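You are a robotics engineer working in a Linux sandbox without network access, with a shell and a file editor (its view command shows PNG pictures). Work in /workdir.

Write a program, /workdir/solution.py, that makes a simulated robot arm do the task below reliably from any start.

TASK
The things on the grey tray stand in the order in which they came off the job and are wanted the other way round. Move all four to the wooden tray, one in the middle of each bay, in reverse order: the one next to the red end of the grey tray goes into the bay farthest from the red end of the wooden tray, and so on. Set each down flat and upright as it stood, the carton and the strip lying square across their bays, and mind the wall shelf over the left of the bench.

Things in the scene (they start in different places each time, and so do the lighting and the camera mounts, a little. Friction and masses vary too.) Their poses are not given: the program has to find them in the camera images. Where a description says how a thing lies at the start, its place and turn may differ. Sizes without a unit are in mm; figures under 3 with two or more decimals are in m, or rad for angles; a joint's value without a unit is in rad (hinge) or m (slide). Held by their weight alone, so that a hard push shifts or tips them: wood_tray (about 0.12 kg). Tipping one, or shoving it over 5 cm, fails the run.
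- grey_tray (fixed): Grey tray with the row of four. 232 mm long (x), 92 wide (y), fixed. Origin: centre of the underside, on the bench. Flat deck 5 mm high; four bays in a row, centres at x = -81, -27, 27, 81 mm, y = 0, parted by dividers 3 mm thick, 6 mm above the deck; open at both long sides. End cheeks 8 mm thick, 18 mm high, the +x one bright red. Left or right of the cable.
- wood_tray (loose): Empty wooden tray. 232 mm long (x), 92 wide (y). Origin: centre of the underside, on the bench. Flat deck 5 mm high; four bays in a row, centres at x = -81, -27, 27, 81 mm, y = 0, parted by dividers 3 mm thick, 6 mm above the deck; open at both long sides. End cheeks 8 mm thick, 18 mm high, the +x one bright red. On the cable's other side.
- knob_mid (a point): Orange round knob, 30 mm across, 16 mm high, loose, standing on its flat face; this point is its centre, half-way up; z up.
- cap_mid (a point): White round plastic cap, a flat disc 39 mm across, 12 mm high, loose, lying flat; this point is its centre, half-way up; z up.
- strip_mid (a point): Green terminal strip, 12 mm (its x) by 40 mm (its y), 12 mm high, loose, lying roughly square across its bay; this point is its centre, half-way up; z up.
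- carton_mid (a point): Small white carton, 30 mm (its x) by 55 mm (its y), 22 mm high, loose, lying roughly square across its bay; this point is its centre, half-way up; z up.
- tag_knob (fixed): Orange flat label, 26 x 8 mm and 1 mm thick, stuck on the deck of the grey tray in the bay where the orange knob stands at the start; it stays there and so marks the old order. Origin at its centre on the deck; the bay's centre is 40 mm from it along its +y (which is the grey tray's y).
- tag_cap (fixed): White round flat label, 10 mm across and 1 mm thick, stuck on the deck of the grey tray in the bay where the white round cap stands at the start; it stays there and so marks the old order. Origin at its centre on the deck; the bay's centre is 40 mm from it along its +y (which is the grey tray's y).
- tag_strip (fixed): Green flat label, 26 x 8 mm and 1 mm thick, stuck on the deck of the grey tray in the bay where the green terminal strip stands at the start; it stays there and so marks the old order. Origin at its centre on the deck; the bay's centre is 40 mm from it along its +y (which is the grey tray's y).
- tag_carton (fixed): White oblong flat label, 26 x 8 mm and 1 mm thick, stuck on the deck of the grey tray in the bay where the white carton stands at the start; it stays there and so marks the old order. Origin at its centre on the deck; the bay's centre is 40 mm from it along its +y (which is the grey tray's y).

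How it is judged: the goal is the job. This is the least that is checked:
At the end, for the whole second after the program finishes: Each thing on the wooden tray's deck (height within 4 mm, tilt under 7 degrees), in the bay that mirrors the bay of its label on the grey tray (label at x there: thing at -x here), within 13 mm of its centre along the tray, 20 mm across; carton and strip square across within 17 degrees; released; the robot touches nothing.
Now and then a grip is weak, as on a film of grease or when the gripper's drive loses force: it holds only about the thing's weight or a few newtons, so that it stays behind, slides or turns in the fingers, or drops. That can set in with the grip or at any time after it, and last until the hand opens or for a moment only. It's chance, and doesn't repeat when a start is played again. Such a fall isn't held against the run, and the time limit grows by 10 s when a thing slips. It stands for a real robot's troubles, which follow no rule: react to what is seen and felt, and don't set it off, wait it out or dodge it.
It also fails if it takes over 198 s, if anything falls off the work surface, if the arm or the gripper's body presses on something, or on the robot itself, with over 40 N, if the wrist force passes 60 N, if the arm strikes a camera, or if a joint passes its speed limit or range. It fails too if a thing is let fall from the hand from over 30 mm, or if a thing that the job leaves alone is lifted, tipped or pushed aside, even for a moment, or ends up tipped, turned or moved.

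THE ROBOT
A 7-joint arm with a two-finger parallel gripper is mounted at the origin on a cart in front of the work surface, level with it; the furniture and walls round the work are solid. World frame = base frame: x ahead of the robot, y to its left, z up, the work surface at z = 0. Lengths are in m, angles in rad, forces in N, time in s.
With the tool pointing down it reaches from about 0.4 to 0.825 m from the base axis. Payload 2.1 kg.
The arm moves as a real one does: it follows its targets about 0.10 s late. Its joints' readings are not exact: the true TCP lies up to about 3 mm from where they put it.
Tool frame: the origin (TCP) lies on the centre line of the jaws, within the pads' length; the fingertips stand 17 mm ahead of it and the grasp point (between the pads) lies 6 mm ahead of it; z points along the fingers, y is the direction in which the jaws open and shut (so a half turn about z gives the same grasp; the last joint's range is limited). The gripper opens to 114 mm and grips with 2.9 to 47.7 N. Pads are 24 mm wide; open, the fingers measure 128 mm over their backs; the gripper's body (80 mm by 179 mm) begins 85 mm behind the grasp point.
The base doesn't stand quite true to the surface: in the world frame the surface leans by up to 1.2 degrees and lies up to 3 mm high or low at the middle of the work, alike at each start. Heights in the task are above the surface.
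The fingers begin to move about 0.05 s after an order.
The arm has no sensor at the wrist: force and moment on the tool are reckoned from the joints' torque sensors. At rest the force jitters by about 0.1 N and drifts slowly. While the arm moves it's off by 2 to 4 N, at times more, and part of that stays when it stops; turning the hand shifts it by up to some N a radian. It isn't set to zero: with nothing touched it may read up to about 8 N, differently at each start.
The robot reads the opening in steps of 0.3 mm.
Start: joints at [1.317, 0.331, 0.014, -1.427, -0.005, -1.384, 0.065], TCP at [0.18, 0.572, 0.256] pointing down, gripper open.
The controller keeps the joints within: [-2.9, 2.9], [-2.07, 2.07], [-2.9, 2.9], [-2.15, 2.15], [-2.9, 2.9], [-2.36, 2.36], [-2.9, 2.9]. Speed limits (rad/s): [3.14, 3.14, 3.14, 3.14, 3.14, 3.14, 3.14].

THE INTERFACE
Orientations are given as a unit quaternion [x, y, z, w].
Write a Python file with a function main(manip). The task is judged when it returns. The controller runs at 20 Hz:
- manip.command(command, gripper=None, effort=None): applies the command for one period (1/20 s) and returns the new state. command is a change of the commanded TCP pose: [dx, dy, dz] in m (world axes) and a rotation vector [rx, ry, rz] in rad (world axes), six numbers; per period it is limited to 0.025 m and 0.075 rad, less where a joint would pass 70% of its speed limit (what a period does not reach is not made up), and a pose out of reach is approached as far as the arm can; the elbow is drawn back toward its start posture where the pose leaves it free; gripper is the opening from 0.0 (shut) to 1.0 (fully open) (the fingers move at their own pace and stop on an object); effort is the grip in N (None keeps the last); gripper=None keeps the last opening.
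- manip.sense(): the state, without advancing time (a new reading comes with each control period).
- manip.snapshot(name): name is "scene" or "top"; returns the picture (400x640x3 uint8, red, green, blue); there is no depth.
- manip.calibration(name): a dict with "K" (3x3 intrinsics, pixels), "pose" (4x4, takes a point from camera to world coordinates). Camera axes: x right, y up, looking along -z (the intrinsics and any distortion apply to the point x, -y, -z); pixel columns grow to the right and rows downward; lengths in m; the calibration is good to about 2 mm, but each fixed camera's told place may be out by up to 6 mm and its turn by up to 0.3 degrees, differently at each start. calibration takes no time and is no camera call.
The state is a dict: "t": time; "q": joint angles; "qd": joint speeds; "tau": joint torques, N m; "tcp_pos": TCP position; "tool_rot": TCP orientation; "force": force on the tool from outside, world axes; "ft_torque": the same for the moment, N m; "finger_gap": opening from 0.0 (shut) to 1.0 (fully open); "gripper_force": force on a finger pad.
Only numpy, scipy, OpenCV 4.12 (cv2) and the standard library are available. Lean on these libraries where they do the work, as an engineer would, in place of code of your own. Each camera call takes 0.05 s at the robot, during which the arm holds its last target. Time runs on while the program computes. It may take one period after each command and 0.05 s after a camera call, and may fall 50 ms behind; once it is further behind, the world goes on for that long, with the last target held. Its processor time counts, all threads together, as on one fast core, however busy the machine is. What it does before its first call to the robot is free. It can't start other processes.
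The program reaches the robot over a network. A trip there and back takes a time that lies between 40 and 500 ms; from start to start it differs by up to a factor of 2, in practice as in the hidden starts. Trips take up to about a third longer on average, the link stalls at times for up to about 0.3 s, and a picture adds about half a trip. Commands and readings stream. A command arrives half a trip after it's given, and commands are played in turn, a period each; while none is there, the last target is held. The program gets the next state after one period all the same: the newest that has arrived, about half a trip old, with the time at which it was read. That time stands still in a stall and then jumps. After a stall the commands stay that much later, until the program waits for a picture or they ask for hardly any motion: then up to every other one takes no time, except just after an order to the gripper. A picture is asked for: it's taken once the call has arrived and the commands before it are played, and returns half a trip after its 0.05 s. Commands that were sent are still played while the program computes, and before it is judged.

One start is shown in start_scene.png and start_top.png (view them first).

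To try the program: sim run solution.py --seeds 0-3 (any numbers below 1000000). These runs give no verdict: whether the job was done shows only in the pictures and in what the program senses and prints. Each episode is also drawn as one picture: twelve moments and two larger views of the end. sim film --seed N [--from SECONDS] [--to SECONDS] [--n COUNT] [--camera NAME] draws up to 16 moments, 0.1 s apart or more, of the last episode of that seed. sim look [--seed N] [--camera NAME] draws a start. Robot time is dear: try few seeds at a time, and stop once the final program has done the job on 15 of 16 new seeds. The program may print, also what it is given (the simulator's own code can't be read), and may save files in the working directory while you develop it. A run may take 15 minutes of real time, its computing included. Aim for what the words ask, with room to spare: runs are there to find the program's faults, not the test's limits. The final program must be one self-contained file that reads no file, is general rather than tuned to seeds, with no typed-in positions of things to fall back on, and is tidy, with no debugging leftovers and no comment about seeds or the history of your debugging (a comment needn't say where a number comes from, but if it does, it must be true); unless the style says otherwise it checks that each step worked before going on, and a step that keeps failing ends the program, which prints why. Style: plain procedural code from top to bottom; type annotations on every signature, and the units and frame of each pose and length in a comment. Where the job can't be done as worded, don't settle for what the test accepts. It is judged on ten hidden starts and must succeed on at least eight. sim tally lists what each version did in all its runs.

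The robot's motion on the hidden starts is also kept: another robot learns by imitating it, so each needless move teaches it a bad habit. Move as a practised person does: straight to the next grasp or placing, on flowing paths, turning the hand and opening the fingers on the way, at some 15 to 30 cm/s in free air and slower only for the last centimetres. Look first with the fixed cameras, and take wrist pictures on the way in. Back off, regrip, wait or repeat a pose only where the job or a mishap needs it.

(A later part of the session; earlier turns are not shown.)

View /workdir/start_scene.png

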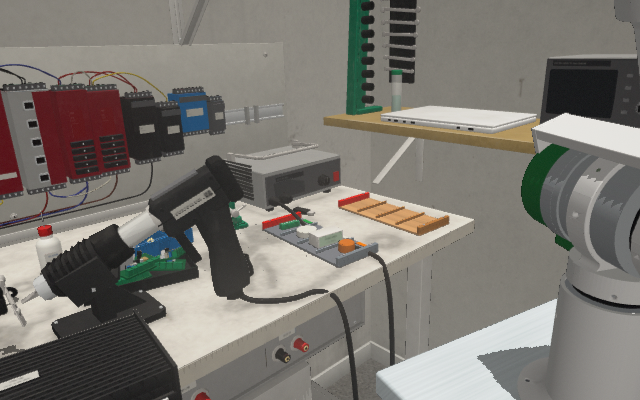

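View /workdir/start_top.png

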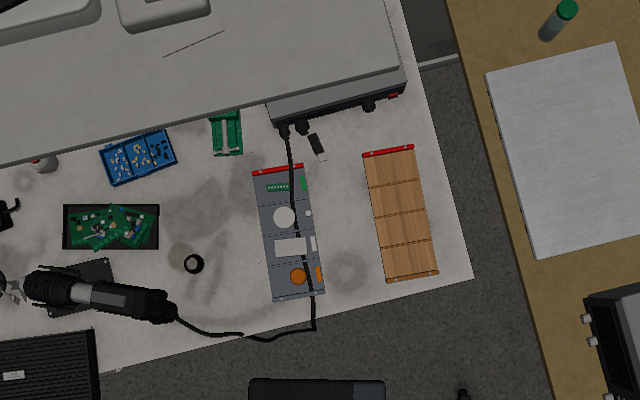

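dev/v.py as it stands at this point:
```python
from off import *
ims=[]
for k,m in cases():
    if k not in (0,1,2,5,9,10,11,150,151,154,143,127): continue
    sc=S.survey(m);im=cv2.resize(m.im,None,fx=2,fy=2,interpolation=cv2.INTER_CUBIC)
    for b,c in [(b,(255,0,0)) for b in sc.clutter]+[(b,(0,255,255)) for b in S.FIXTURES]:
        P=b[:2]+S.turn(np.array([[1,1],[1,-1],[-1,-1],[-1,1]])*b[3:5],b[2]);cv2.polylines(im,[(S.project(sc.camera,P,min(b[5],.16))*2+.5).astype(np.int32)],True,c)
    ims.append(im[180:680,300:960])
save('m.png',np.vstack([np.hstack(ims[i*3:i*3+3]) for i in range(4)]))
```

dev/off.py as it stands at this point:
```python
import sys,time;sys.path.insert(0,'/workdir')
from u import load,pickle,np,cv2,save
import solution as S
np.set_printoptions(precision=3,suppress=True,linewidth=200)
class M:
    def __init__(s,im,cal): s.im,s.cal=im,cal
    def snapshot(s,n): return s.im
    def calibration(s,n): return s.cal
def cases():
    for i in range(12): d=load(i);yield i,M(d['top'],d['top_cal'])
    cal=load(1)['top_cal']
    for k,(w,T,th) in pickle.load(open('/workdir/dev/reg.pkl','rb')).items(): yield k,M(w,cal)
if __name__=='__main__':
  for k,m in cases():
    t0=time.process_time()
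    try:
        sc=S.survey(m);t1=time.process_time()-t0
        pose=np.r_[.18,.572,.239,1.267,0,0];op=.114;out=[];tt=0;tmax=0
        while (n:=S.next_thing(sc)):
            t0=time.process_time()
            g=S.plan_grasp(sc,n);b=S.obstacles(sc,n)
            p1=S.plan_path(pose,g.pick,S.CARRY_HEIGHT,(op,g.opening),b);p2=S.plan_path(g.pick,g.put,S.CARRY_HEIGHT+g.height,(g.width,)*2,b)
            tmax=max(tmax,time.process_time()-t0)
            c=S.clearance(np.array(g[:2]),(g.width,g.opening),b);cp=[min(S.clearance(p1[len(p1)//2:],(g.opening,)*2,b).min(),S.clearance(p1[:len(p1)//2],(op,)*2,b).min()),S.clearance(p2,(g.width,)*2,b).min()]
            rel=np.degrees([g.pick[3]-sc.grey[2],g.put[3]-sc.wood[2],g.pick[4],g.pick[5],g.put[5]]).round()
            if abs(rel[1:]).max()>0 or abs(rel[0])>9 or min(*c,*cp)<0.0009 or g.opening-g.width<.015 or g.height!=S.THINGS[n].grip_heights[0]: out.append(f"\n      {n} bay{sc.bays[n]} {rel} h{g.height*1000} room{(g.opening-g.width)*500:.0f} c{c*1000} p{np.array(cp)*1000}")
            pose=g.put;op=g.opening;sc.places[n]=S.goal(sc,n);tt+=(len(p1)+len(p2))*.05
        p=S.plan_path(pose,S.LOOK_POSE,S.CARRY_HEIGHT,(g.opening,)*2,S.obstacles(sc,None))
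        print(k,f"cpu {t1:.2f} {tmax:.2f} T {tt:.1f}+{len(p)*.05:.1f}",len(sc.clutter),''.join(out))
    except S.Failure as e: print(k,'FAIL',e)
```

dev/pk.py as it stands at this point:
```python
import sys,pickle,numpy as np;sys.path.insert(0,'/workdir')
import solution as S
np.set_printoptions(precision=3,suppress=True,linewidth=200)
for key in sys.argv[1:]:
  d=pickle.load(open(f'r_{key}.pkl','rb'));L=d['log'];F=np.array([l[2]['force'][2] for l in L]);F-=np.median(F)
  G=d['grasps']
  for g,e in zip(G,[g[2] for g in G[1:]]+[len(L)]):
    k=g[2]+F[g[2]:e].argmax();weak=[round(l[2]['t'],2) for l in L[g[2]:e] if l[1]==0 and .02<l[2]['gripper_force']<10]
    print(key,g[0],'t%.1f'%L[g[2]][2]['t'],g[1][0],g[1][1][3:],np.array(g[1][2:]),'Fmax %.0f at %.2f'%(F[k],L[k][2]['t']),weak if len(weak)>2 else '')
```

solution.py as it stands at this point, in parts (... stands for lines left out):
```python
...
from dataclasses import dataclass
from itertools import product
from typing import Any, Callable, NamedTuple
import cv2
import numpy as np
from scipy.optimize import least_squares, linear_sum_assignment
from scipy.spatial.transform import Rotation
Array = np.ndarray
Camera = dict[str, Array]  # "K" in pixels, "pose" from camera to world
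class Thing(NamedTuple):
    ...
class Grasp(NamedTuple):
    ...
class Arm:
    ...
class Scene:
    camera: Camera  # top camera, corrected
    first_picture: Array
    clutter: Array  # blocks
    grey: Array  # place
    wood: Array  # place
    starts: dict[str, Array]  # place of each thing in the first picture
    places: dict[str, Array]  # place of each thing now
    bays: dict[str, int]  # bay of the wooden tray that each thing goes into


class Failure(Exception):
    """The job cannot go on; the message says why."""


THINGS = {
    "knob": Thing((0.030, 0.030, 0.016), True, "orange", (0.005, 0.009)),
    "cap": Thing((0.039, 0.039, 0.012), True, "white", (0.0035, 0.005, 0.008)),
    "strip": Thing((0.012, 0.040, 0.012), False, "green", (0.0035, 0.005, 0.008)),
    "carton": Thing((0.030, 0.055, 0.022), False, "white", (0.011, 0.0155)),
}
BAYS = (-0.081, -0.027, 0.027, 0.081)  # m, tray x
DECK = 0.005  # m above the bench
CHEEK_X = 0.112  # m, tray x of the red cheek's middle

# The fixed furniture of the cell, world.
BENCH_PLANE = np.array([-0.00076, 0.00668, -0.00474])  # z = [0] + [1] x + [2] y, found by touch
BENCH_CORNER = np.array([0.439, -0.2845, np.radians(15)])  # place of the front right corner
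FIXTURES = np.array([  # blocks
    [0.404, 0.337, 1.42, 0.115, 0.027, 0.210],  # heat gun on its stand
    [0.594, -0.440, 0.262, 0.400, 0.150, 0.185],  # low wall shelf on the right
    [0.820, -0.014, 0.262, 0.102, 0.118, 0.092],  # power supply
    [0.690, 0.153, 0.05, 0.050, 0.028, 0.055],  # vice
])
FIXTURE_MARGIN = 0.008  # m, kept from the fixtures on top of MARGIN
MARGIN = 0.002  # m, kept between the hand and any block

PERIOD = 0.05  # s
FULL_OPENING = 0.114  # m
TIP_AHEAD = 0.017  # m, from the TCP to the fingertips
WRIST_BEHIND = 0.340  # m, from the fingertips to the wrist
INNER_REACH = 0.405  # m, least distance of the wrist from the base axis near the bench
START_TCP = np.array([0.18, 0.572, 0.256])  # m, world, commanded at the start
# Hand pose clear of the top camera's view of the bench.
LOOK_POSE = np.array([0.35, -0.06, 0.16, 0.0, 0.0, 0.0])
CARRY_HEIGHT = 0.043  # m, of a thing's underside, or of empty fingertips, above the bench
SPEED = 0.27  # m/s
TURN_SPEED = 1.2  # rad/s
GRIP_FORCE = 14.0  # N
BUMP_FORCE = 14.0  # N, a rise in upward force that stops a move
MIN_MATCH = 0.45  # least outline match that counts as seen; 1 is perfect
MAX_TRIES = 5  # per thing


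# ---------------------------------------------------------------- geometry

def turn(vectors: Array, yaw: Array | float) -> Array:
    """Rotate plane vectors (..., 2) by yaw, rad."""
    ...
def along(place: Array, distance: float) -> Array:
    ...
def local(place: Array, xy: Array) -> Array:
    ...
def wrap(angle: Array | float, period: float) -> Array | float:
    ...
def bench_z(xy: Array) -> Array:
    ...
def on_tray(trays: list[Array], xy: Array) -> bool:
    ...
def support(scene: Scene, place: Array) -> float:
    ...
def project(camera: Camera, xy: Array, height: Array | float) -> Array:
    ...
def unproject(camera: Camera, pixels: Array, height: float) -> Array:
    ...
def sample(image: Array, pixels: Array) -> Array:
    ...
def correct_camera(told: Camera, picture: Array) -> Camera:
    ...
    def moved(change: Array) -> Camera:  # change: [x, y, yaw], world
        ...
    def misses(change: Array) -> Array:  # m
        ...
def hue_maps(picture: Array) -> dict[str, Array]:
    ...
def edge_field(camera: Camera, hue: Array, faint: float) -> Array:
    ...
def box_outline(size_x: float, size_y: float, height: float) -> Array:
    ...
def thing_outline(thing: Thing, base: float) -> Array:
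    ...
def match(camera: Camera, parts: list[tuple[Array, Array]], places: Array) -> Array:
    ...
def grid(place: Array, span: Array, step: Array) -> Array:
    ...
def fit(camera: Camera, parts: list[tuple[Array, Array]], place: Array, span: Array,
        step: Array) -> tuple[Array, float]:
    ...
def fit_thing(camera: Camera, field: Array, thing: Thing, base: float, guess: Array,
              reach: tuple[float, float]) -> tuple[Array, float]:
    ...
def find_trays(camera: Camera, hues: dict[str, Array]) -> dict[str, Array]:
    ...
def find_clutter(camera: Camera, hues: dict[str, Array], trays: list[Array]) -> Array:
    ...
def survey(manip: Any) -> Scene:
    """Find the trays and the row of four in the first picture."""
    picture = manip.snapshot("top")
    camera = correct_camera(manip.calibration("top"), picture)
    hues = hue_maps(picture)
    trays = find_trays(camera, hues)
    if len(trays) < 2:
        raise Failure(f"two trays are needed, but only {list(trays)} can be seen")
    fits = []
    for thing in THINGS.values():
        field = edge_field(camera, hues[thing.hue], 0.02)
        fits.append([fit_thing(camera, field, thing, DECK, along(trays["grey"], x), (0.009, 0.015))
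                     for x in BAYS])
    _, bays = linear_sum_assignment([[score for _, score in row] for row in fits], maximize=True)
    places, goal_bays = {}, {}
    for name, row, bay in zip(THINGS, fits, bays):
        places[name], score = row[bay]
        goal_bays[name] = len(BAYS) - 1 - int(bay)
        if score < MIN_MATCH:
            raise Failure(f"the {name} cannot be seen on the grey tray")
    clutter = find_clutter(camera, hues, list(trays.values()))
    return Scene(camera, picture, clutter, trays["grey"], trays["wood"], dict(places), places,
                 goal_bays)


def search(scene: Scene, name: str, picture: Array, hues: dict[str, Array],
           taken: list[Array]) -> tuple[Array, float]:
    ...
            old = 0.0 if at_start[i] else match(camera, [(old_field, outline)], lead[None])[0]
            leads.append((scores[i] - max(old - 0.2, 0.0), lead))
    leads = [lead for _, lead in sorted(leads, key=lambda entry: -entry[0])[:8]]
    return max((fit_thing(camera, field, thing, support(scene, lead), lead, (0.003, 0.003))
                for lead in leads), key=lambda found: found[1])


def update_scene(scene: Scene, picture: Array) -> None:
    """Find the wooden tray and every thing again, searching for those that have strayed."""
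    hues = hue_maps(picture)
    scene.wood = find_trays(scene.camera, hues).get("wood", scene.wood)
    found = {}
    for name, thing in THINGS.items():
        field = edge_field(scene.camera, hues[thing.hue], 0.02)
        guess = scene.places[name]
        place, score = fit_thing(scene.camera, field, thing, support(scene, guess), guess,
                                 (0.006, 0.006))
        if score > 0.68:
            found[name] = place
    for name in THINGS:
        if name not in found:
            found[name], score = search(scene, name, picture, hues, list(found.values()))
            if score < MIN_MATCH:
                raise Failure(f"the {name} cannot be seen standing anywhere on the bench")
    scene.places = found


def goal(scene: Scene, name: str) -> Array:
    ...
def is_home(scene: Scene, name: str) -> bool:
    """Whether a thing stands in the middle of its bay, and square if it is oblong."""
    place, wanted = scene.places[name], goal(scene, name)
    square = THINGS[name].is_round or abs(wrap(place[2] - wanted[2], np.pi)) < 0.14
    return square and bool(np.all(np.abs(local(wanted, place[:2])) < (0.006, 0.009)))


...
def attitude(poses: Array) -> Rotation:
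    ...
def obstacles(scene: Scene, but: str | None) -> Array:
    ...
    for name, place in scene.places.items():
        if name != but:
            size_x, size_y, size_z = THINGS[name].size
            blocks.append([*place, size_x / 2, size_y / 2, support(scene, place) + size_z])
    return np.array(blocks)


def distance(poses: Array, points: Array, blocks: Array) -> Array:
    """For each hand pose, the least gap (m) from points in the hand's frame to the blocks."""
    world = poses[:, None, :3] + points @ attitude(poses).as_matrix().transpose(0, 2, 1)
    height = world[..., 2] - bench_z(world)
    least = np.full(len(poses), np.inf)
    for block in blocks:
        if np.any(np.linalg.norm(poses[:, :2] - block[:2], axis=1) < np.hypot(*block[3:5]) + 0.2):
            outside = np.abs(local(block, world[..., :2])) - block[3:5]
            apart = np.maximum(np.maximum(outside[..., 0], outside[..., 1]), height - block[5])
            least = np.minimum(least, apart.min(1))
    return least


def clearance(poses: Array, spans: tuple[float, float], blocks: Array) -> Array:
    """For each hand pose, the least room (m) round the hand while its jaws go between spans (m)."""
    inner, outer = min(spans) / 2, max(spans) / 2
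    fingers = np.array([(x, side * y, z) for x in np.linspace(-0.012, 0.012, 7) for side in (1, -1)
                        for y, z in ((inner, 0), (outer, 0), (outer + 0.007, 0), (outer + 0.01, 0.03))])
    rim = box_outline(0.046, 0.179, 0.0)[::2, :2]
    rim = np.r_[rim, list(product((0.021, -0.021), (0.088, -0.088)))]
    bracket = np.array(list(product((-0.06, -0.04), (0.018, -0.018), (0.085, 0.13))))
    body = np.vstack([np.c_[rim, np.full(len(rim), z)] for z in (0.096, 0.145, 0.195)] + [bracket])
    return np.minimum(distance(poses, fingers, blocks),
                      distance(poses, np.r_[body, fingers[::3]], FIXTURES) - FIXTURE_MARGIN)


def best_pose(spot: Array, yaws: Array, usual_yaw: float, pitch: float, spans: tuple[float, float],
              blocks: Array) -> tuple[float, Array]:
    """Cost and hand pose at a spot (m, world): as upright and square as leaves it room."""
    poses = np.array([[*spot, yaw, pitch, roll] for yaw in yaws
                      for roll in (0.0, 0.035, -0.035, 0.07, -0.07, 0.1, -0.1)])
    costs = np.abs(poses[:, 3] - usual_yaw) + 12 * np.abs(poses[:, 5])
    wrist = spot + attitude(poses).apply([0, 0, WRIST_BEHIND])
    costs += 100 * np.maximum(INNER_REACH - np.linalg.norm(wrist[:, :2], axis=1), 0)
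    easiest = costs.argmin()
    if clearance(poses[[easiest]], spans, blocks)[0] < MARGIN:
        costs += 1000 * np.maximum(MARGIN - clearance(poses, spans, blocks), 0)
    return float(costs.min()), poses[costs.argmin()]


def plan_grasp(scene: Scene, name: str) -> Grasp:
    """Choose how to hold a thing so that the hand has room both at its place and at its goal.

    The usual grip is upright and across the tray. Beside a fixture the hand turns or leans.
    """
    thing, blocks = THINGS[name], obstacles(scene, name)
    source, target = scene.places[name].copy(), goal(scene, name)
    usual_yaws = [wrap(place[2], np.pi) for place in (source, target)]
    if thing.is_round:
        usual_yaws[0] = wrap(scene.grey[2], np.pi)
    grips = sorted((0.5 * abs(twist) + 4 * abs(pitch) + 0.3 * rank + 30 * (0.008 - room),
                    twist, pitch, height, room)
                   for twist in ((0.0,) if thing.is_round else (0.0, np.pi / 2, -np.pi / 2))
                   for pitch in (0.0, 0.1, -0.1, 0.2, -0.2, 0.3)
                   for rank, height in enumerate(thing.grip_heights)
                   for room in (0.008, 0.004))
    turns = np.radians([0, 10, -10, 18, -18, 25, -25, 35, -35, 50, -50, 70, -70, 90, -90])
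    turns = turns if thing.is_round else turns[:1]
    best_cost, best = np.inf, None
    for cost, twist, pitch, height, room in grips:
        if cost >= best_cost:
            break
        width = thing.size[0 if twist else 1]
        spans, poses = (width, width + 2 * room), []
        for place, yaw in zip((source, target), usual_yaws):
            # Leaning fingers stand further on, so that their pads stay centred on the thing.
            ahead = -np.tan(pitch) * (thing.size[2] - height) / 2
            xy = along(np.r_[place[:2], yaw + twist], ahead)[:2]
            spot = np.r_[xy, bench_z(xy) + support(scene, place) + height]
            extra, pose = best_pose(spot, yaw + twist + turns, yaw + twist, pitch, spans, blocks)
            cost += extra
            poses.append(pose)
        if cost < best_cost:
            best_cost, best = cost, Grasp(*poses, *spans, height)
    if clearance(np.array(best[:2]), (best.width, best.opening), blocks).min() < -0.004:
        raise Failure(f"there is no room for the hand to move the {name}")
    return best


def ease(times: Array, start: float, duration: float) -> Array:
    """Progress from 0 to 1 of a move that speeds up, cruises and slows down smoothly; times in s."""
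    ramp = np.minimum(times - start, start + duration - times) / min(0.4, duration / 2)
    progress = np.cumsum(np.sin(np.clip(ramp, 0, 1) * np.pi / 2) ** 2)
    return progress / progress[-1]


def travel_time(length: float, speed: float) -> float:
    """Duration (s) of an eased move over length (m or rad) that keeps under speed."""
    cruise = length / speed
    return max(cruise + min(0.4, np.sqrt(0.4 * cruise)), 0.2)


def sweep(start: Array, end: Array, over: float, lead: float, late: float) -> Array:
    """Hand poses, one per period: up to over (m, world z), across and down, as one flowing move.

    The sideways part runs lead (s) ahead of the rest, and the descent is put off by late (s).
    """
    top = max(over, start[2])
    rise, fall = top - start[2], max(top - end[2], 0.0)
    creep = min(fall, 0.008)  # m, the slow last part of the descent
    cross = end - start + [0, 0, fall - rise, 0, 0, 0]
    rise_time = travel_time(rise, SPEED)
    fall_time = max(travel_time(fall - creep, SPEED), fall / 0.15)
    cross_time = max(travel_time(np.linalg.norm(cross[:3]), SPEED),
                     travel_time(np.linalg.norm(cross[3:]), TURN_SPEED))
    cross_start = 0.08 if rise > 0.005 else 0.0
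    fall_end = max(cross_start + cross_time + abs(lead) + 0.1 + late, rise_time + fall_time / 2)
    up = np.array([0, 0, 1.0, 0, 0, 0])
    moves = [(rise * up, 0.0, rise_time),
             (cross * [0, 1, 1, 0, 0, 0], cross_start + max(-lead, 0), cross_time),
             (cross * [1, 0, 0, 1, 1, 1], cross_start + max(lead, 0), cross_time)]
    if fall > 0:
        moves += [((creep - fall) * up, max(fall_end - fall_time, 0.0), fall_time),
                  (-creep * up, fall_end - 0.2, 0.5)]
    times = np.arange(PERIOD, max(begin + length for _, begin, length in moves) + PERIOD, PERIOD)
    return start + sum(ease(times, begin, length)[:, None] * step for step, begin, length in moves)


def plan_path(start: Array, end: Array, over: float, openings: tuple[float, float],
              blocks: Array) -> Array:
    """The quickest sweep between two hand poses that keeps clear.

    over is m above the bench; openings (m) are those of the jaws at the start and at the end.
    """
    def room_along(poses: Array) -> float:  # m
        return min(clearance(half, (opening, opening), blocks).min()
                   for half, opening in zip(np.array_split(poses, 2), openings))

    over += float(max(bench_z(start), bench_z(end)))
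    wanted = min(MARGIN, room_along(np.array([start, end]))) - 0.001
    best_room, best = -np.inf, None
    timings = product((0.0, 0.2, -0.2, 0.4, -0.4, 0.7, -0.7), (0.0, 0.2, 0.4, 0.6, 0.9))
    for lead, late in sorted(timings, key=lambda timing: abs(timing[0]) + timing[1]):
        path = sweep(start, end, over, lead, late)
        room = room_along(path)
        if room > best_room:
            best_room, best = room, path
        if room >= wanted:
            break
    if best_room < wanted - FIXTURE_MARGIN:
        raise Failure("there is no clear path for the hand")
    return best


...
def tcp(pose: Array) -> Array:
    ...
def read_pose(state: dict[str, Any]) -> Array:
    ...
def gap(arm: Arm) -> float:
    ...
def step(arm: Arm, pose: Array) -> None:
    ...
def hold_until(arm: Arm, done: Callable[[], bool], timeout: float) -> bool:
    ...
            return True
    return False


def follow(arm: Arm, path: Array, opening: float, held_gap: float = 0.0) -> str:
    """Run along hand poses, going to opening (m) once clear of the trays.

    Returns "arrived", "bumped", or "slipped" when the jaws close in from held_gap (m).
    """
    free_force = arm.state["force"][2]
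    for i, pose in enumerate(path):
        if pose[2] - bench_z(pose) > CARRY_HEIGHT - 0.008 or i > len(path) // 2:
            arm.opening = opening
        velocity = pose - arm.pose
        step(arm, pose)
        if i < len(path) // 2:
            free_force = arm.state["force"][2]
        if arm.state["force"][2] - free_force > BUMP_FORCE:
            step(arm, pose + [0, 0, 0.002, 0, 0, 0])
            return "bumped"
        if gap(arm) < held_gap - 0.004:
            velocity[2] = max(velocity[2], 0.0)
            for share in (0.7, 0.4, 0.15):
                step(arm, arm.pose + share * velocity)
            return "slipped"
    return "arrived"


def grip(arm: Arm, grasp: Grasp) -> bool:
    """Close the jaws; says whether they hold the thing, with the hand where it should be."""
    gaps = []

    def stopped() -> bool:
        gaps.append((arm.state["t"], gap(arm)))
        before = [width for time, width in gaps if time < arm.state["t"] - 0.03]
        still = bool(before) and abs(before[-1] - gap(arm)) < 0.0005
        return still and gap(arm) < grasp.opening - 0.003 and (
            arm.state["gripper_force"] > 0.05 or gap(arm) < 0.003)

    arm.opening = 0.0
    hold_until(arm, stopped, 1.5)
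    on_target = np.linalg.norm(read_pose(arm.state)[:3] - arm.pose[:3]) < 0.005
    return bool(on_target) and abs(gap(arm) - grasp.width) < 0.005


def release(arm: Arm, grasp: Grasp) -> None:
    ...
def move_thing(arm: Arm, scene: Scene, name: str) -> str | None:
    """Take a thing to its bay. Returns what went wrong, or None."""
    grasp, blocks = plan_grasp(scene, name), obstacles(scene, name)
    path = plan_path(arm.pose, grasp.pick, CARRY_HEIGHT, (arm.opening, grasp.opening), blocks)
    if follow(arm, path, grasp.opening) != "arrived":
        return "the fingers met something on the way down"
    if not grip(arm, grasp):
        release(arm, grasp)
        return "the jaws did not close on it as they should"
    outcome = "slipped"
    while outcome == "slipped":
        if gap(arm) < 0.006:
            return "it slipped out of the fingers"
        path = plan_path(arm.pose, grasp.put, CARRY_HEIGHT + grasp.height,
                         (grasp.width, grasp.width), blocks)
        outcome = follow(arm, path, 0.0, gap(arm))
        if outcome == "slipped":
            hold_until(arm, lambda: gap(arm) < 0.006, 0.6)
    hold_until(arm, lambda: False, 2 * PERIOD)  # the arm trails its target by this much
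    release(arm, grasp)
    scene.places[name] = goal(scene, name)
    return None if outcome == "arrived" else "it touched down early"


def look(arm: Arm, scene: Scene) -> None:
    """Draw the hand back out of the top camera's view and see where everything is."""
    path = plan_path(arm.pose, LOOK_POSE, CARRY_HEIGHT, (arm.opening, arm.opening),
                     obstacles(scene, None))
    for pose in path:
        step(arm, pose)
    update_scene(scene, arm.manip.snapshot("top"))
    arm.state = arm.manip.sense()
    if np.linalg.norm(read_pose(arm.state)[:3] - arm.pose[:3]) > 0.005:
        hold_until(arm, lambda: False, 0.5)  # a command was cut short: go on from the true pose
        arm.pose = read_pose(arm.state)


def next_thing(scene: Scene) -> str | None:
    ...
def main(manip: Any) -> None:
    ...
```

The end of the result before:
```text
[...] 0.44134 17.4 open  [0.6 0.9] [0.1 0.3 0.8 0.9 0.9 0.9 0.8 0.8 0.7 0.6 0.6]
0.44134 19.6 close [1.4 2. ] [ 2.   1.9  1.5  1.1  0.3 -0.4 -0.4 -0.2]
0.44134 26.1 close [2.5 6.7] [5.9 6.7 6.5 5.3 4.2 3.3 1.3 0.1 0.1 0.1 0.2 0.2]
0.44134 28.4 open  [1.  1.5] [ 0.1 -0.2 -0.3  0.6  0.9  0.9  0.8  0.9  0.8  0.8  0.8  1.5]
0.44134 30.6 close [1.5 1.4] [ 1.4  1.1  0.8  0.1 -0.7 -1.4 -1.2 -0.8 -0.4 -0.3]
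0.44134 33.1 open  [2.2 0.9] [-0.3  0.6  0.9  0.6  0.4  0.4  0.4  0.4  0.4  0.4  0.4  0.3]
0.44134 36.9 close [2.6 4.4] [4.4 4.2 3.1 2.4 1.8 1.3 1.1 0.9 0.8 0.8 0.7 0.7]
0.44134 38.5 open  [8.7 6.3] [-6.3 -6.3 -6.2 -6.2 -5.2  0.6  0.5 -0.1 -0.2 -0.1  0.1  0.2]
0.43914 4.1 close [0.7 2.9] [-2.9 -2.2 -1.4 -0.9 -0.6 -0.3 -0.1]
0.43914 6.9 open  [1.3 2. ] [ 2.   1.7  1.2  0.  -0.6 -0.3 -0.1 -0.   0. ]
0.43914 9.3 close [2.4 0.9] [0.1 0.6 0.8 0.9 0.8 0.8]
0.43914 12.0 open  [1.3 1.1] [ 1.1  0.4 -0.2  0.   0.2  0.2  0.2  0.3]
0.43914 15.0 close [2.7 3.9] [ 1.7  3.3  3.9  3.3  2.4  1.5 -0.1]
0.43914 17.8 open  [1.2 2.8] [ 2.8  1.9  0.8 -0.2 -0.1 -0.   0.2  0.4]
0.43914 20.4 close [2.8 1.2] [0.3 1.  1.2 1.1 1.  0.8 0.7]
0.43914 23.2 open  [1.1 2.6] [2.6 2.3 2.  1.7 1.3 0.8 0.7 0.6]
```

```bash
cd /workdir/dev; cat > v.py <<'E'
import sys,pickle,numpy as np;sys.path.insert(0,'/workdir')
import solution as S
np.set_printoptions(precision=1,suppress=True,linewidth=250)
d=pickle.load(open('r_0.44134.pkl','rb'));L=d['log'];P=S.START_TCP+np.cumsum([l[0][:3] for l in L],0)
for a,b in((8.1,9.7),(24.6,26.6)):
  for i,l in enumerate(L):
    s=l[2]
    if a<s['t']<b: print('%.2f'%s['t'],P[i]*1000,s['tcp_pos']*1000,np.round(s['qd']*100).astype(int),np.round(s['q'][[0,2]],3)*100)
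  print()
E
python3 v.py
```

```text
8.13 [370.8 -17.6 169. ] [350.7 -58.5 176.6] [ 4  3  5  0 -1  0  6] [ 40.7 -42.6]
8.18 [376.7  -5.4 162. ] [351.1 -56.5 176.2] [5 4 8 0 4 1 8] [ 40.9 -42.4]
8.22 [382.6   6.7 152.8] [351.5 -53.9 175.6] [ 8  6 10  0  3  0 12] [ 41.2 -42. ]
8.27 [388.6  18.8 141.7] [352.2 -48.9 174.8] [ 13  12  18   5   7 -10  19] [ 41.7 -41.3]
8.33 [394.5  30.9 129.7] [357.  -38.3 173.3] [18 21 25  9  9 17 25] [ 42.7 -39.9]
8.38 [400.5  43.1 117.5] [362.2 -29.8 171.5] [20 27 28  7 13 23 26] [ 43.5 -38.8]
8.43 [406.4  55.1 105.2] [368.7 -18.2 167.4] [21 36 29  3 15 35 25] [ 44.6 -37.3]
8.48 [411.9  66.4  93. ] [376.7  -4.  159.5] [20 45 28  0 18 47 22] [ 45.8 -35.7]
8.53 [416.6  76.   80.8] [382.6   6.3 152.6] [20 50 28  0 19 52 20] [ 46.6 -34.5]
8.57 [420.3  83.5  69.5] [389.8  18.8 142.9] [19 56 28 -1 19 60 18] [ 47.5 -33.1]
8.63 [422.8  88.7  59.7] [398.3  33.7 129.8] [17 60 31 -1 19 56 16] [ 48.6 -31.4]
8.67 [424.2  91.6  52.2] [402.2  42.6 121.7] [16 61 34 -1 21 59 16] [ 49.1 -30.3]
8.73 [424.8  92.8  46.9] [409.6  61.2 105.2] [18 61 32 -1 18 55 13] [ 50.4 -28.2]
8.78 [424.9  93.   43.7] [413.3  71.3  94.6] [11 61 25  0 12 58 12] [ 51. -27.]
8.82 [424.9  93.   41.8] [417.   79.1  84.4] [ 9 57 22  0 16 53  7] [ 51.4 -26.1]
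8.88 [424.9  93.   40.4] [421.8  89.7  69.4] [ 5 47 17 -1 13 48  3] [ 51.9 -24.8]
8.93 [424.9  93.   38.8] [424.   94.2  61.5] [ 2 38 12 -3 11 39  0] [ 52.  -24.2]
8.98 [424.9  93.   37.2] [425.5  97.9  52.5] [ 0 26  6 -5  8 29  0] [ 52.1 -23.6]
9.03 [424.9  93.   35.9] [425.9  99.   47.2] [ 0 16  1 -5  5 19 -2] [ 52.1 -23.5]
9.07 [424.9  93.   35.1] [425.7  98.9  44.3] [-1 10  0 -5  4 13 -3] [ 52.1 -23.5]
9.12 [424.9  93.   34.7] [425.6  98.7  42.2] [-2  6  0 -4  3 10 -2] [ 52.  -23.5]
9.18 [424.9  93.   34.6] [425.6  98.1  40. ] [-2  5 -1 -3  3  8 -2] [ 51.9 -23.5]
9.23 [424.9  93.   34.6] [425.5  97.4  38.5] [-2  5 -1 -3  2  7 -2] [ 51.8 -23.5]
9.28 [424.9  93.   34.6] [425.4  96.7  37. ] [-2  5 -1 -3  2  6 -2] [ 51.6 -23.6]
9.33 [424.9  93.   34.6] [425.3  95.8  35.8] [-3  4 -1 -2  1  5 -1] [ 51.5 -23.6]
9.37 [424.9  93.   34.6] [425.3  95.1  35.2] [-3  3 -1 -2  1  3 -1] [ 51.4 -23.7]
9.43 [424.9  93.   34.6] [425.4  93.7  34.6] [-1  1 -2 -1 -2  1  0] [ 51.2 -23.8]
9.48 [424.9  93.   34.6] [425.3  93.4  34.4] [0 0 0 0 1 1 1] [ 51.2 -23.8]
9.53 [424.9  93.   34.6] [425.3  93.3  34.4] [0 0 0 0 0 0 0] [ 51.2 -23.8]
9.57 [424.9  93.   34.6] [425.3  93.3  34.3] [0 0 0 0 0 0 0] [ 51.2 -23.9]
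9.63 [424.9  93.   34.6] [425.3  93.2  34.3] [ 0  0  0  0 -1  0  2] [ 51.2 -23.9]
9.68 [424.9  93.   34.6] [425.3  93.2  34.3] [0 0 0 0 0 0 0] [ 51.2 -23.9]

24.62 [384.5 -27.7 177. ] [350.2 -59.5 176.5] [-2  0  3  0  0  0  4] [  9. -14.]
24.68 [394.4 -18.5 177. ] [350.3 -58.2 175.9] [ 5  8  8  3  2 -7 10] [  9.1 -13.8]
24.73 [404.2  -9.3 177. ] [350.6 -55.  175.6] [ 8 14 12 10  5  0 13] [  9.4 -13.3]
24.78 [414.1  -0.  176.9] [356.8 -50.4 175.6] [11 22 18 20  5  7 18] [  9.8 -12.6]
24.82 [423.9   9.2 175.8] [363.3 -45.  175.9] [13 28 22 25  6  6 23] [ 10.3 -11.7]
24.88 [433.8  18.4 173.1] [373.8 -35.9 176.2] [15 34 26 31  5  4 26] [ 11.2 -10.3]
24.93 [443.6  27.6 168.2] [383.4 -27.  176.3] [16 36 26 34  5  3 27] [12. -9.]
24.98 [453.5  36.9 161. ] [391.7 -19.4 176.3] [16 37 26 35  4  3 27] [12.7 -7.9]
25.03 [463.4  46.1 151.6] [403.7  -8.5 176.2] [16 39 24 37  3  6 27] [13.6 -6.5]
25.08 [473.2  55.3 140.7] [414.5   0.9 175.8] [16 40 23 37  2 10 26] [14.4 -5.3]
25.13 [483.1  64.5 128.9] [425.4  10.3 174.5] [16 43 22 36  0  7 26] [15.2 -4.2]
25.18 [492.9  73.8 117.1] [433.7  18.1 172.1] [16 46 21 32  0 15 25] [15.9 -3.3]
25.23 [502.8  83.  105.2] [445.3  29.2 166.5] [16 52 21 27  0 25 23] [16.8 -2. ]
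25.26 [512.5  92.1  93.3] [450.3  34.1 163.2] [16 54 21 25  0 30 23] [17.2 -1.5]
25.33 [521.3 100.3  81.4] [465.1  49.4 150. ] [15 61 23 21 -3 39 22] [18.3  0.1]
25.38 [528.8 107.3  69.8] [474.8  60.1 139.3] [19 65 18 21 -3 43 22] [19.1  1.2]
25.42 [534.3 112.5  59.1] [481.1  67.  131.6] [19 65 16 22 -4 42 20] [19.8  1.7]
25.48 [538.  116.   50.2] [492.1  78.8 117.9] [15 67 16 25 -4 41 20] [20.8  2.7]
25.53 [540.  117.8  43.4] [503.4  89.3 104. ] [14 67 14 28 -7 39 19] [21.6  3.5]
25.58 [540.6 118.4  38.9] [512.8  98.   92. ] [13 65 12 27 -7 39 17] [22.3  4.2]
25.62 [540.7 118.5  36.2] [519.9 104.9  82.1] [13 62 10 24 -6 37 15] [22.9  4.7]
25.68 [540.7 118.5  34.5] [528.1 113.4  68.6] [12 53  7 17 -6 35 12] [23.6  5.2]
25.73 [540.7 118.5  33.1] [532.4 118.3  59.8] [ 9 45  5 12 -5 31  9] [24.   5.4]
25.78 [540.7 118.5  31.5] [536.5 122.5  49.3] [ 6 32  1  5 -3 26  5] [24.4  5.6]
25.83 [540.7 118.5  30. ] [538.2 124.3  42.6] [ 3 20  0  0 -2 18  1] [24.7  5.6]
25.88 [540.7 118.5  28.8] [539.  125.1  38.1] [ 3 12 -3  0  0 13  0] [24.8  5.5]
25.93 [540.7 118.5  28.1] [539.9 125.   36.1] [ 2  7 -5  0  0 10  0] [24.9  5.3]
25.98 [540.7 118.5  27.8] [540.8 123.7  34.3] [ 1  4 -6  0  0  7 -2] [25.  5.]
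26.02 [540.7 118.5  27.8] [541.6 122.6  33.4] [ 0  4 -6  0  0  6 -2] [25.   4.8]
26.06 [540.7 118.5  27.8] [542.1 121.7  32.7] [ 0  4 -5  0  1  6 -2] [25.   4.6]
26.13 [540.7 118.5  27.8] [543.1 119.8  31. ] [-2  4 -4  0  1  5 -1] [25.   4.2]
26.18 [540.7 118.5  27.8] [543.2 118.6  30. ] [ 2  3 -4 -1  4  3 -3] [25.  4.]
26.23 [540.7 118.5  27.8] [542.8 118.5  29. ] [ 3  2 -3 -1  2  2 -1] [25.1  3.8]
26.27 [540.7 118.5  27.8] [542.5 118.6  28.5] [ 3  1 -3 -1  2  1 -1] [25.2  3.7]
26.32 [540.7 118.5  27.8] [542.1 118.6  28.2] [ 3  1 -3  0  1  0 -1] [25.4  3.6]
26.38 [540.7 118.5  27.8] [541.9 118.7  28. ] [ 3  1 -3  0  1  0 -1] [25.5  3.4]
26.43 [540.7 118.5  27.8] [541.6 118.7  27.9] [ 2  1 -3  0  1  0 -1] [25.7  3.3]
26.48 [540.7 118.5  27.8] [541.4 118.8  27.7] [ 2  0 -2  0  1  0  0] [25.8  3.1]
26.53 [540.7 118.5  27.8] [541.4 118.8  27.7] [ 2  0 -3  0  1  1 -1] [25.9  3. ]
26.58 [540.7 118.5  27.8] [541.3 118.8  27.7] [ 2  0 -2  0  1  0 -1] [26.   2.9]
```

```bash
cd /workdir; python3 - <<'E'
s=open('solution.py').read()
def rep(a,b):
    global s
    assert s.count(a)==1,a
    s=s.replace(a,b)
def between(a,b,new):
    global s
    i=s.index(a);j=s.index(b);s=s[:i]+new+s[j:]
rep('''    bays: dict[str, int]  # bay of the wooden tray that each thing goes into
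''','''    bays: dict[str, int]  # bay of the wooden tray that each thing goes into
    tipped: set[str]  # things that a fall has left on their side
''')
rep('''dict(places), places,
                 goal_bays)''','''dict(places), places,
                 goal_bays, set())''')
rep("(0.005, 0.009))","(0.006, 0.009))");rep("(0.011, 0.0155))","(0.012, 0.0155))")
rep('''    [0.690, 0.153''','''    [0.844, -0.008, 0.262, 0.102, 0.118, 0.115],  # handle on the power supply
    [0.690, 0.153''')
rep('''INNER_REACH = 0.405  # m, least distance of the wrist from the base axis near the bench
''','''SHOULDER = np.array([0.0, 0.0, 0.214])  # m, world
REACH = (0.428, 0.86)  # m, least and greatest distance from the shoulder to the wrist
''')
rep('''GRIP_FORCE = 14.0''','''RAMP = 0.45  # s, to reach full speed or to stop
GRIP_FORCE = 14.0''')
rep("MAX_TRIES = 5","MAX_TRIES = 6")
rep('''def update_scene(''','''def screws_show(scene: Scene, picture: Array) -> bool:
    """Whether the strip's row of bright screws faces up."""
    place = scene.places["strip"]
    row = grid(place, np.array([0.001, 0.016, 0]), np.full(3, 0.001))[None, :, :2]
    colours = sample(picture, project(scene.camera, row, support(scene, place) + 0.012))[0]
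    haze = np.percentile(picture[::4, ::4], 1)
    red, green = np.percentile(colours[:, :2], 85, axis=0) - haze
    return bool(red > 0.55 * green)


def update_scene(''')
rep('''    scene.places = found
''','''    scene.places = found
    scene.tipped = set() if screws_show(scene, picture) else {"strip"}
''')
rep('''    """Whether a thing stands in the middle of its bay, and square if it is oblong."""''','''    """Whether a thing stands upright in the middle of its bay, and square if it is oblong."""''')
rep('''    return square and bool(np.all(np.abs(local(wanted, place[:2])) < (0.006, 0.009)))''','''    centred = bool(np.all(np.abs(local(wanted, place[:2])) < (0.005, 0.008)))
    return square and centred and name not in scene.tipped''')
between("def clearance(","def ease(",'''def clearance(poses: Array, spans: tuple[float, float], blocks: Array) -> Array:
    """For each hand pose, the least room (m) round the hand while its jaws go between spans (m)."""
    inner, outer = min(spans) / 2, max(spans) / 2
    tips = product(np.linspace(-0.012, 0.012, 7), (inner, outer, outer + 0.007), [0.0])
    shanks = product((-0.012, 0.012), (inner, outer + 0.01), (0.015, 0.03, 0.05))
    finger = np.array([*tips, *shanks])  # m, hand's frame, as are the parts below
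    rim = np.r_[box_outline(0.046, 0.179, 0.0)[::2, :2], list(product((0.021, -0.021), (0.088, -0.088)))]
    body = np.array([(x, y, z) for x, y in rim for z in (0.096, 0.145, 0.195)])
    bracket = list(product((-0.06, -0.04), (0.018, -0.018), (0.085, 0.13)))
    wrist = list(product((-0.03, 0.03), (0.03, -0.03), (0.24, 0.29, WRIST_BEHIND)))
    low_parts = np.r_[finger, finger * [1, -1, 1], body[::6]]
    all_parts = np.r_[low_parts[::3], body, bracket, wrist]
    return np.minimum(distance(poses, low_parts, blocks),
                      distance(poses, all_parts, FIXTURES) - FIXTURE_MARGIN)


def best_pose(centre: Array, hold: Array, yaws: Array, pitch: float, spans: tuple[float, float],
              blocks: Array) -> tuple[float, Array]:
    """Cost and hand pose for a thing's centre (m, world) held at hold (m, hand's frame).

    The pose is as near to the first of the yaws (rad), and to no roll, as leaves it room.
    """
    poses = np.array([[*centre, yaw, pitch, roll] for yaw in yaws
                      for roll in (0.0, 0.035, -0.035, 0.07, -0.07, 0.1, -0.1)])
    poses[:, :3] -= attitude(poses).apply(hold)
    wrists = poses[:, :3] + attitude(poses).apply([0, 0, WRIST_BEHIND])
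    reach = np.linalg.norm(wrists - SHOULDER, axis=1)
    costs = (np.abs(poses[:, 3] - yaws[0]) + 12 * np.abs(poses[:, 5])
             + 150 * np.abs(reach - np.clip(reach, *REACH)))
    if clearance(poses[[costs.argmin()]], spans, blocks)[0] < MARGIN:
        costs += 1000 * np.maximum(MARGIN - clearance(poses, spans, blocks), 0)
    return float(costs.min()), poses[costs.argmin()]


def list_grips(thing: Thing, tipped: bool) -> list[tuple[float, ...]]:
    """Ways to hold a thing, the most natural first.

    Each is (cost, twist, pitch, tumble, shift, height, room): the hand's yaw from square across
    the thing, its pitch when gripping and the pitch it gives up before letting go (rad); the
    thing's centre ahead of the jaws' middle, the fingertips above its underside and the gap
    between each open jaw and the thing (m).
    """
    ways = [(0.0, pitch, 0.0, 0.0) for pitch in (0.0, 0.1, -0.1, 0.2, -0.2, 0.3)]
    if not thing.is_round:
        ways += product((np.pi / 2, -np.pi / 2), [0.0], [0.0], (0.0, 0.01, -0.01, 0.018, -0.018))
    costs = [0.5 * abs(twist) + 4 * abs(pitch) + 40 * abs(shift) for twist, pitch, _, shift in ways]
    if tipped:  # turned over by more than half a quarter turn, it settles on its next face
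        rolls = list(product([0.0], (0.35, 0.5, 0.7, 0.9, 1.05, 1.15), [1.05], (0.0, 0.005, 0.0095)))
        ways, costs = ways + rolls, [cost + 4 for cost in costs] + [0.0] * len(rolls)
    return sorted((cost + 0.3 * rank + 200 * (0.008 - room), *way, height, room)
                  for cost, way in zip(costs, ways)
                  for rank, height in enumerate(thing.grip_heights)
                  for room in (0.008, 0.006, 0.004))


def plan_grasp(scene: Scene, name: str) -> Grasp:
    """Choose how to hold a thing so that the hand has room both at its place and at its goal.

    The usual grip is upright and across the tray. Beside a fixture the hand turns or leans.
    """
    thing, blocks = THINGS[name], obstacles(scene, name)
    source, target = scene.places[name], goal(scene, name)
    source_yaw = wrap(scene.grey[2] if thing.is_round else source[2], np.pi)
    turns = np.radians([0, 10, -10, 18, -18, 25, -25, 35, -35, 50, -50, 70, -70, 90, -90])
    turns = turns if thing.is_round else turns[:1]
    half_height = thing.size[2] / 2
    best_cost, best = np.inf, None
    for cost, twist, pitch, tumble, shift, height, room in list_grips(thing, name in scene.tipped):
        if cost >= best_cost:
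            break
        width = thing.size[0 if twist else 1]
        spans, hold = (width, width + 2 * room), np.array([shift, 0.0, half_height - height])
        on_edge = 0.004 if tumble else 0.0  # m, how much higher a turned-over thing is let go
        poses = []
        for place, yaw, lean, lift in ((source, source_yaw, pitch, 0.0),
                                       (target, wrap(target[2], np.pi), pitch - tumble, on_edge)):
            if cost < best_cost:
                centre = np.r_[place[:2], bench_z(place) + support(scene, place) + half_height + lift]
                extra, pose = best_pose(centre, hold, yaw + twist + turns, lean, spans, blocks)
                cost += extra
                poses.append(pose)
        if cost < best_cost:
            best_cost, best = cost, Grasp(*poses, *spans, height)
    if clearance(np.array([best.pick, best.put]), (best.width, best.opening), blocks).min() < -0.004:
        raise Failure(f"there is no room for the hand to move the {name}")
    return best


''')
rep("min(0.4, duration / 2)","min(RAMP, duration / 2)")
rep("min(0.4, np.sqrt(0.4 * cruise))","min(RAMP, np.sqrt(RAMP * cruise))")
rep('''    cross_time = max(travel_time(np.linalg.norm(cross[:3]), SPEED),
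                     travel_time(np.linalg.norm(cross[3:]), TURN_SPEED))''','''    swing = np.linalg.norm(cross[4:]) * WRIST_BEHIND  # m, that the wrist travels as the hand leans
    cross_time = max(travel_time(max(np.linalg.norm(cross[:3]), swing), SPEED),
                     travel_time(abs(cross[3]), TURN_SPEED), 0.6)''')
rep('''              blocks: Array) -> Array:
    """The quickest sweep between two hand poses that keeps clear.

    over is m above the bench; openings (m) are those of the jaws at the start and at the end.
    """''','''              blocks: Array, careful: bool) -> Array:
    """The quickest sweep between two hand poses that keeps clear.

    over is m above the bench; openings (m) are those of the jaws at the start and at the end.
    The arm swings a little past a sideways stop, so a careful sweep comes down later.
    """''')
rep("sweep(start, end, over, lead, late)","sweep(start, end, over, lead, late + 0.35 * careful)")
rep('''"slipped" when the jaws close in from held_gap (m).''','''"slipped" when jaws that held something at held_gap (m)
    close in or feel nothing.''')
rep('''        if gap(arm) < held_gap - 0.004:
            velocity[2] = max(velocity[2], 0.0)''','''        if held_gap and (gap(arm) < held_gap - 0.004 or arm.state["gripper_force"] < 0.02):
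            velocity[2] = abs(velocity[2])''')
rep("abs(gap(arm) - grasp.width) < 0.005","abs(gap(arm) - grasp.width) < 0.002")
between("    path = plan_path(arm.pose, grasp.pick","def look(",'''    tight = grasp.opening - grasp.width < 0.015 or grasp.pick[3] != grasp.pick[3]
    from_high = arm.pose[2] > 2 * CARRY_HEIGHT
    path = plan_path(arm.pose, grasp.pick, CARRY_HEIGHT, (arm.opening, grasp.opening), blocks,
                     tight or from_high)
    if follow(arm, path, grasp.opening) != "arrived":
        return "the fingers met something on the way down"
    if not grip(arm, grasp):
        release(arm, grasp)
        return "the jaws did not close on it as they should"
    trouble = "it was not upright, and needs another look" if name in scene.tipped else None
    for _ in range(MAX_TRIES):
        path = plan_path(arm.pose, grasp.put, CARRY_HEIGHT + grasp.height,
                         (grasp.width, grasp.width), blocks, tight)
        outcome = follow(arm, path, 0.0, gap(arm))
        if outcome != "slipped":
            break
        if hold_until(arm, lambda: gap(arm) < 0.006, 0.6):
            return "it slipped out of the fingers"
        trouble = "it shifted in the fingers"
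    else:
        raise Failure(f"the {name} keeps shifting in the fingers")
    hold_until(arm, lambda: False, 2 * PERIOD)  # the arm trails its target by this much
    release(arm, grasp)
    scene.places[name] = goal(scene, name)
    return trouble if outcome == "arrived" else "it touched down early"


''')
rep(" or grasp.pick[3] != grasp.pick[3]","")
rep("obstacles(scene, None))","obstacles(scene, None), False)")
open('solution.py','w').write(s)
s=open('dev/off.py').read()
rep("(op,g.opening),b)","(op,g.opening),b,False)");rep("(g.width,)*2,b)\n","(g.width,)*2,b,False)\n");rep("S.obstacles(sc,None))","S.obstacles(sc,None),False)")
open('dev/off.py','w').write(s)
E
cd dev; python3 off.py > o.txt; grep -B1 -E "^  |FAIL" o.txt| grep -v '^--'; tail -3 o.txt; cat > v.py <<'E'
from off import *
def met(scene,picture):
    place = scene.places["strip"]
    row = S.grid(place, np.array([0.001, 0.016, 0]), np.full(3, 0.001))[None, :, :2]
    colours = S.sample(picture, S.project(scene.camera, row, S.support(scene, place) + 0.012))[0]
    haze = np.percentile(picture[::4, ::4], 1)
    red, green = np.percentile(colours[:, :2], 85, axis=0) - haze
    return red/green
r=[];nr=0
for k,m in cases():
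    sc=S.survey(m);r.append(met(sc,m.im))
    if k in (0,1,3,5,9,121,141,154):
        # in-bay roll feasibility for each bay
        for b in range(4):
            o=[n for n in sc.bays if sc.bays[n]==b][0];sc.bays[o],sc.bays['strip']=sc.bays['strip'],b
            for n in sc.places: sc.places[n]=S.goal(sc,n)
            sc.tipped={'strip'};t0=time.process_time()
            try:
                g=S.plan_grasp(sc,'strip');print(k,b,g.pick,g.put[4:],g.height,g.opening,S.clearance(np.array(g[:2]),(g.width,g.opening),S.obstacles(sc,'strip'))*1000,round(time.process_time()-t0,2))
            except S.Failure as e: print(k,b,e)
print(np.sort(r))
for key in ('0.44054','0.44134','0.41561'):
  d=pickle.load(open(f'r_{key}.pkl','rb'));sc=S.Scene(**d['scene'],tipped=set());sc.places=dict(sc.starts)
  for n,im,_ in d['shots'][1:]:
    S.update_scene(sc,im);print(key,round(met(sc,im),2),end='; ')
g=S.plan_grasp(sc,'strip');print(g,S.clearance(np.array(g[:2]),(g.width,g.opening),S.obstacles(sc,'strip')))
E
python3 v.py
```

```text
1 cpu 0.16 0.31 T 18.2+2.0 5 
      carton bay1 [94. 90.  0.  0.  0.] h12.0 room8 c[5.813 5.759] p[5.813 5.805]
      strip bay0 [84. 90.  0. -2.  0.] h3.5 room6 c[2.496 3.322] p[2.496 2.505]
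3 cpu 0.15 0.16 T 20.2+2.0 8 
      cap bay1 [ -0. -18.   6.   0.   0.] h3.5 room8 c[2.039 2.108] p[2.039 2.136]
      strip bay0 [86. 90.  0.  0.  0.] h3.5 room8 c[3.286 3.307] p[2.887 3.355]
9 cpu 0.15 0.08 T 17.8+1.4 10 
      carton bay1 [-84. -90.   0.   0.   0.] h12.0 room8 c[3.749 5.774] p[3.749 5.813]
      cap bay0 [ 0. 18.  0.  0.  0.] h3.5 room8 c[3.218 2.84 ] p[3.218 2.84 ]
114 cpu 0.16 0.07 T 17.2+1.2 14 
      knob bay0 [0. 0. 6. 0. 0.] h6.0 room8 c[4.561 4.565] p[4.561 4.614]
121 cpu 0.16 0.09 T 15.3+1.5 4 
      cap bay3 [-0.  0.  0.  0. -2.] h3.5 room8 c[3.223 2.43 ] p[1.802 2.662]
123 cpu 0.16 0.15 T 14.8+1.4 9 
      strip bay1 [ 1.  0. 11.  0.  0.] h5.0 room8 c[2.368 2.367] p[2.368 2.413]
124 cpu 0.16 0.16 T 16.7+1.7 7 
      cap bay1 [  0. -10.   0.   0.   0.] h3.5 room8 c[3.218 3.247] p[3.218 3.288]
      strip bay0 [-86. -90.   0.   0.   0.] h3.5 room6 c[2.887 3.323] p[2.887 3.356]
138 cpu 0.16 0.04 T 15.7+1.4 1 
      cap bay3 [ -0. -18.   0.   0.   0.] h3.5 room8 c[3.214 2.401] p[3.214 2.401]
141 cpu 0.15 0.41 T 20.4+1.5 10 
      carton bay1 [89. 90.  0.  0.  0.] h12.0 room8 c[5.751 4.5  ] p[4.739 5.803]
      knob bay0 [-0. 35.  0.  0.  0.] h9.0 room4 c[4.262 2.257] p[4.262 1.223]
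150 cpu 0.16 0.34 T 16.7+1.2 17 
      strip bay3 [-86. -90.   0.   0.   0.] h8.0 room8 c[1.814 4.5  ] p[1.814 5.609]
158 cpu 0.17 0.10 T 18.2+1.6 1 
      carton bay0 [-93. -90.   0.   0.   0.] h15.5 room8 c[2.258 2.566] p[2.258 5.   ]
158 cpu 0.17 0.10 T 18.2+1.6 1 
      carton bay0 [-93. -90.   0.   0.   0.] h15.5 room8 c[2.258 2.566] p[2.258 5.   ]
159 cpu 0.17 0.03 T 14.4+1.3 5 
0 0 [ 0.498 -0.148  0.02   0.27   0.9    0.   ] [-0.15  0.  ] 0.0035 0.056 [2.268 4.201] 0.07
0 1 [ 0.55  -0.133  0.02   0.27   0.9    0.   ] [-0.15  0.  ] 0.0035 0.056 [2.268 4.201] 0.07
0 2 [ 0.61  -0.117  0.017  0.27   0.35   0.   ] [-0.7  0. ] 0.008 0.056 [3.48  3.631] 0.23
0 3 [ 0.662 -0.102  0.017  0.27   0.35   0.   ] [-0.7  0. ] 0.008 0.056 [3.48  3.631] 0.26
1 0 [0.379 0.153 0.01  1.764 0.    0.   ] [0. 0.] 0.0035 0.028 [3.31 3.31] 0.86
1 1 [0.432 0.164 0.01  1.764 0.    0.   ] [0. 0.] 0.0035 0.028 [3.31 3.31] 1.84
1 2 [0.478 0.173 0.02  0.193 1.05  0.   ] [0. 0.] 0.0035 0.056 [2.385 4.   ] 0.1
1 3 [0.535 0.184 0.018 0.193 0.7   0.   ] [-0.35  0.  ] 0.008 0.056 [2.775 3.489] 0.28
3 0 [0.382 0.164 0.01  1.706 0.    0.   ] [0. 0.] 0.0035 0.028 [3.307 3.307] 1.0
3 1 [0.435 0.171 0.01  1.706 0.    0.   ] [0. 0.] 0.0035 0.028 [3.307 3.307] 1.03
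3 2 [0.482 0.177 0.02  0.135 1.05  0.   ] [0. 0.] 0.0035 0.056 [2.397 4.   ] 0.09
3 3 [0.54  0.185 0.018 0.135 0.7   0.   ] [-0.35  0.  ] 0.008 0.056 [2.785 5.953] 0.28
5 0 [0.445 0.01  0.02  0.109 1.05  0.   ] [0. 0.] 0.0035 0.056 [2.403 5.5  ] 0.09
5 1 [0.497 0.015 0.019 0.109 0.9   0.   ] [-0.15  0.  ] 0.0035 0.056 [2.3   4.253] 0.08
5 2 [0.556 0.022 0.019 0.109 0.7   0.   ] [-0.35  0.  ] 0.008 0.056 [2.789 5.961] 0.32
5 3 [0.609 0.028 0.018 0.109 0.5   0.   ] [-0.55  0.  ] 0.008 0.056 [4.165 2.724] 0.3
9 0 [0.385 0.13  0.019 0.311 1.05  0.   ] [0.   0.07] 0.0035 0.056 [2.363 2.228] 0.46
9 1 [ 0.443  0.149  0.01  -1.26   0.     0.   ] [0. 0.] 0.0035 0.028 [3.318 3.318] 1.22
9 2 [0.488 0.163 0.02  0.311 1.05  0.   ] [0. 0.] 0.0035 0.056 [2.363 4.   ] 0.16
9 3 [0.543 0.181 0.018 0.311 0.7   0.   ] [-0.35  0.  ] 0.008 0.056 [2.758 5.902] 0.33
121 0 [ 0.503 -0.194  0.02   0.19   0.9    0.   ] [-0.15  0.  ] 0.0035 0.056 [2.283 4.227] 0.07
121 1 [ 0.556 -0.184  0.021  0.19   0.9   -0.035] [-0.15  0.  ] 0.0035 0.056 [1.941 4.227] 0.24
121 2 [ 0.617 -0.172  0.017  0.19   0.35  -0.035] [-0.7  0. ] 0.008 0.056 [2.754 3.651] 0.54
121 3 [ 0.67  -0.162  0.017  0.19   0.35  -0.035] [-0.7  0. ] 0.008 0.056 [1.764 3.651] 0.6
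141 0 [0.383 0.152 0.01  1.73  0.    0.   ] [0. 0.] 0.0035 0.028 [3.308 3.308] 0.99
141 1 [0.436 0.16  0.01  1.73  0.    0.   ] [0. 0.] 0.0035 0.028 [3.308 3.308] 1.11
141 2 [0.483 0.168 0.02  0.16  1.05  0.   ] [0. 0.] 0.0035 0.056 [2.392 4.   ] 0.1
141 3 [0.54  0.177 0.018 0.16  0.7   0.   ] [-0.35  0.  ] 0.008 0.056 [2.78  5.946] 0.31
154 0 [ 0.516 -0.17   0.02   0.303  0.9    0.   ] [-0.15  0.  ] 0.0035 0.056 [2.262 4.191] 0.07
154 1 [ 0.568 -0.154  0.021  0.303  0.9    0.   ] [-0.15  0.  ] 0.0035 0.056 [2.262 4.191] 0.07
154 2 [ 0.628 -0.135  0.017  0.303  0.35   0.   ] [-0.7  0. ] 0.008 0.056 [3.477 3.623] 0.24
154 3 [ 0.675 -0.12   0.019  0.303  0.35   0.07 ] [-0.7  0. ] 0.008 0.056 [2.106 0.421] 0.6
[0.866 0.868 0.887 0.889 0.89  0.89  0.891 0.893 0.893 0.894 0.894 0.896 0.897 0.901 0.904 0.905 0.911 0.913 0.913 0.913 0.918 0.919 0.92  0.921 0.922 0.923 0.924 0.925 0.925 0.926 0.927 0.928 0.928
 0.929 0.929 0.93  0.931 0.935 0.936 0.936 0.936 0.936 0.937 0.938 0.939 0.941 0.942 0.943 0.944 0.947 0.948 0.951 0.956 0.956 0.958 0.96  0.961 0.963 0.963 0.965 0.966 0.967 0.971 0.975 0.978 0.981
 0.983 0.984 0.985 0.987 0.992 0.993]
0.44054 0.97; 0.44054 0.97; 0.44054 0.97; 0.44054 0.96; 0.44054 0.11; 0.44054 1.0; 0.44054 1.01; 0.44134 0.93; 0.44134 0.92; 0.44134 0.93; 0.44134 0.93; 0.44134 0.93; 0.41561 0.86; Grasp(pick=array([ 0.56 , -0.098,  0.007, -1.996,  0.   ,  0.   ]), put=array([ 0.615,  0.01 ,  0.012, -1.462,  0.   ,  0.   ]), width=0.012, opening=0.028, height=0.0035) [0.003 0.003]
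```

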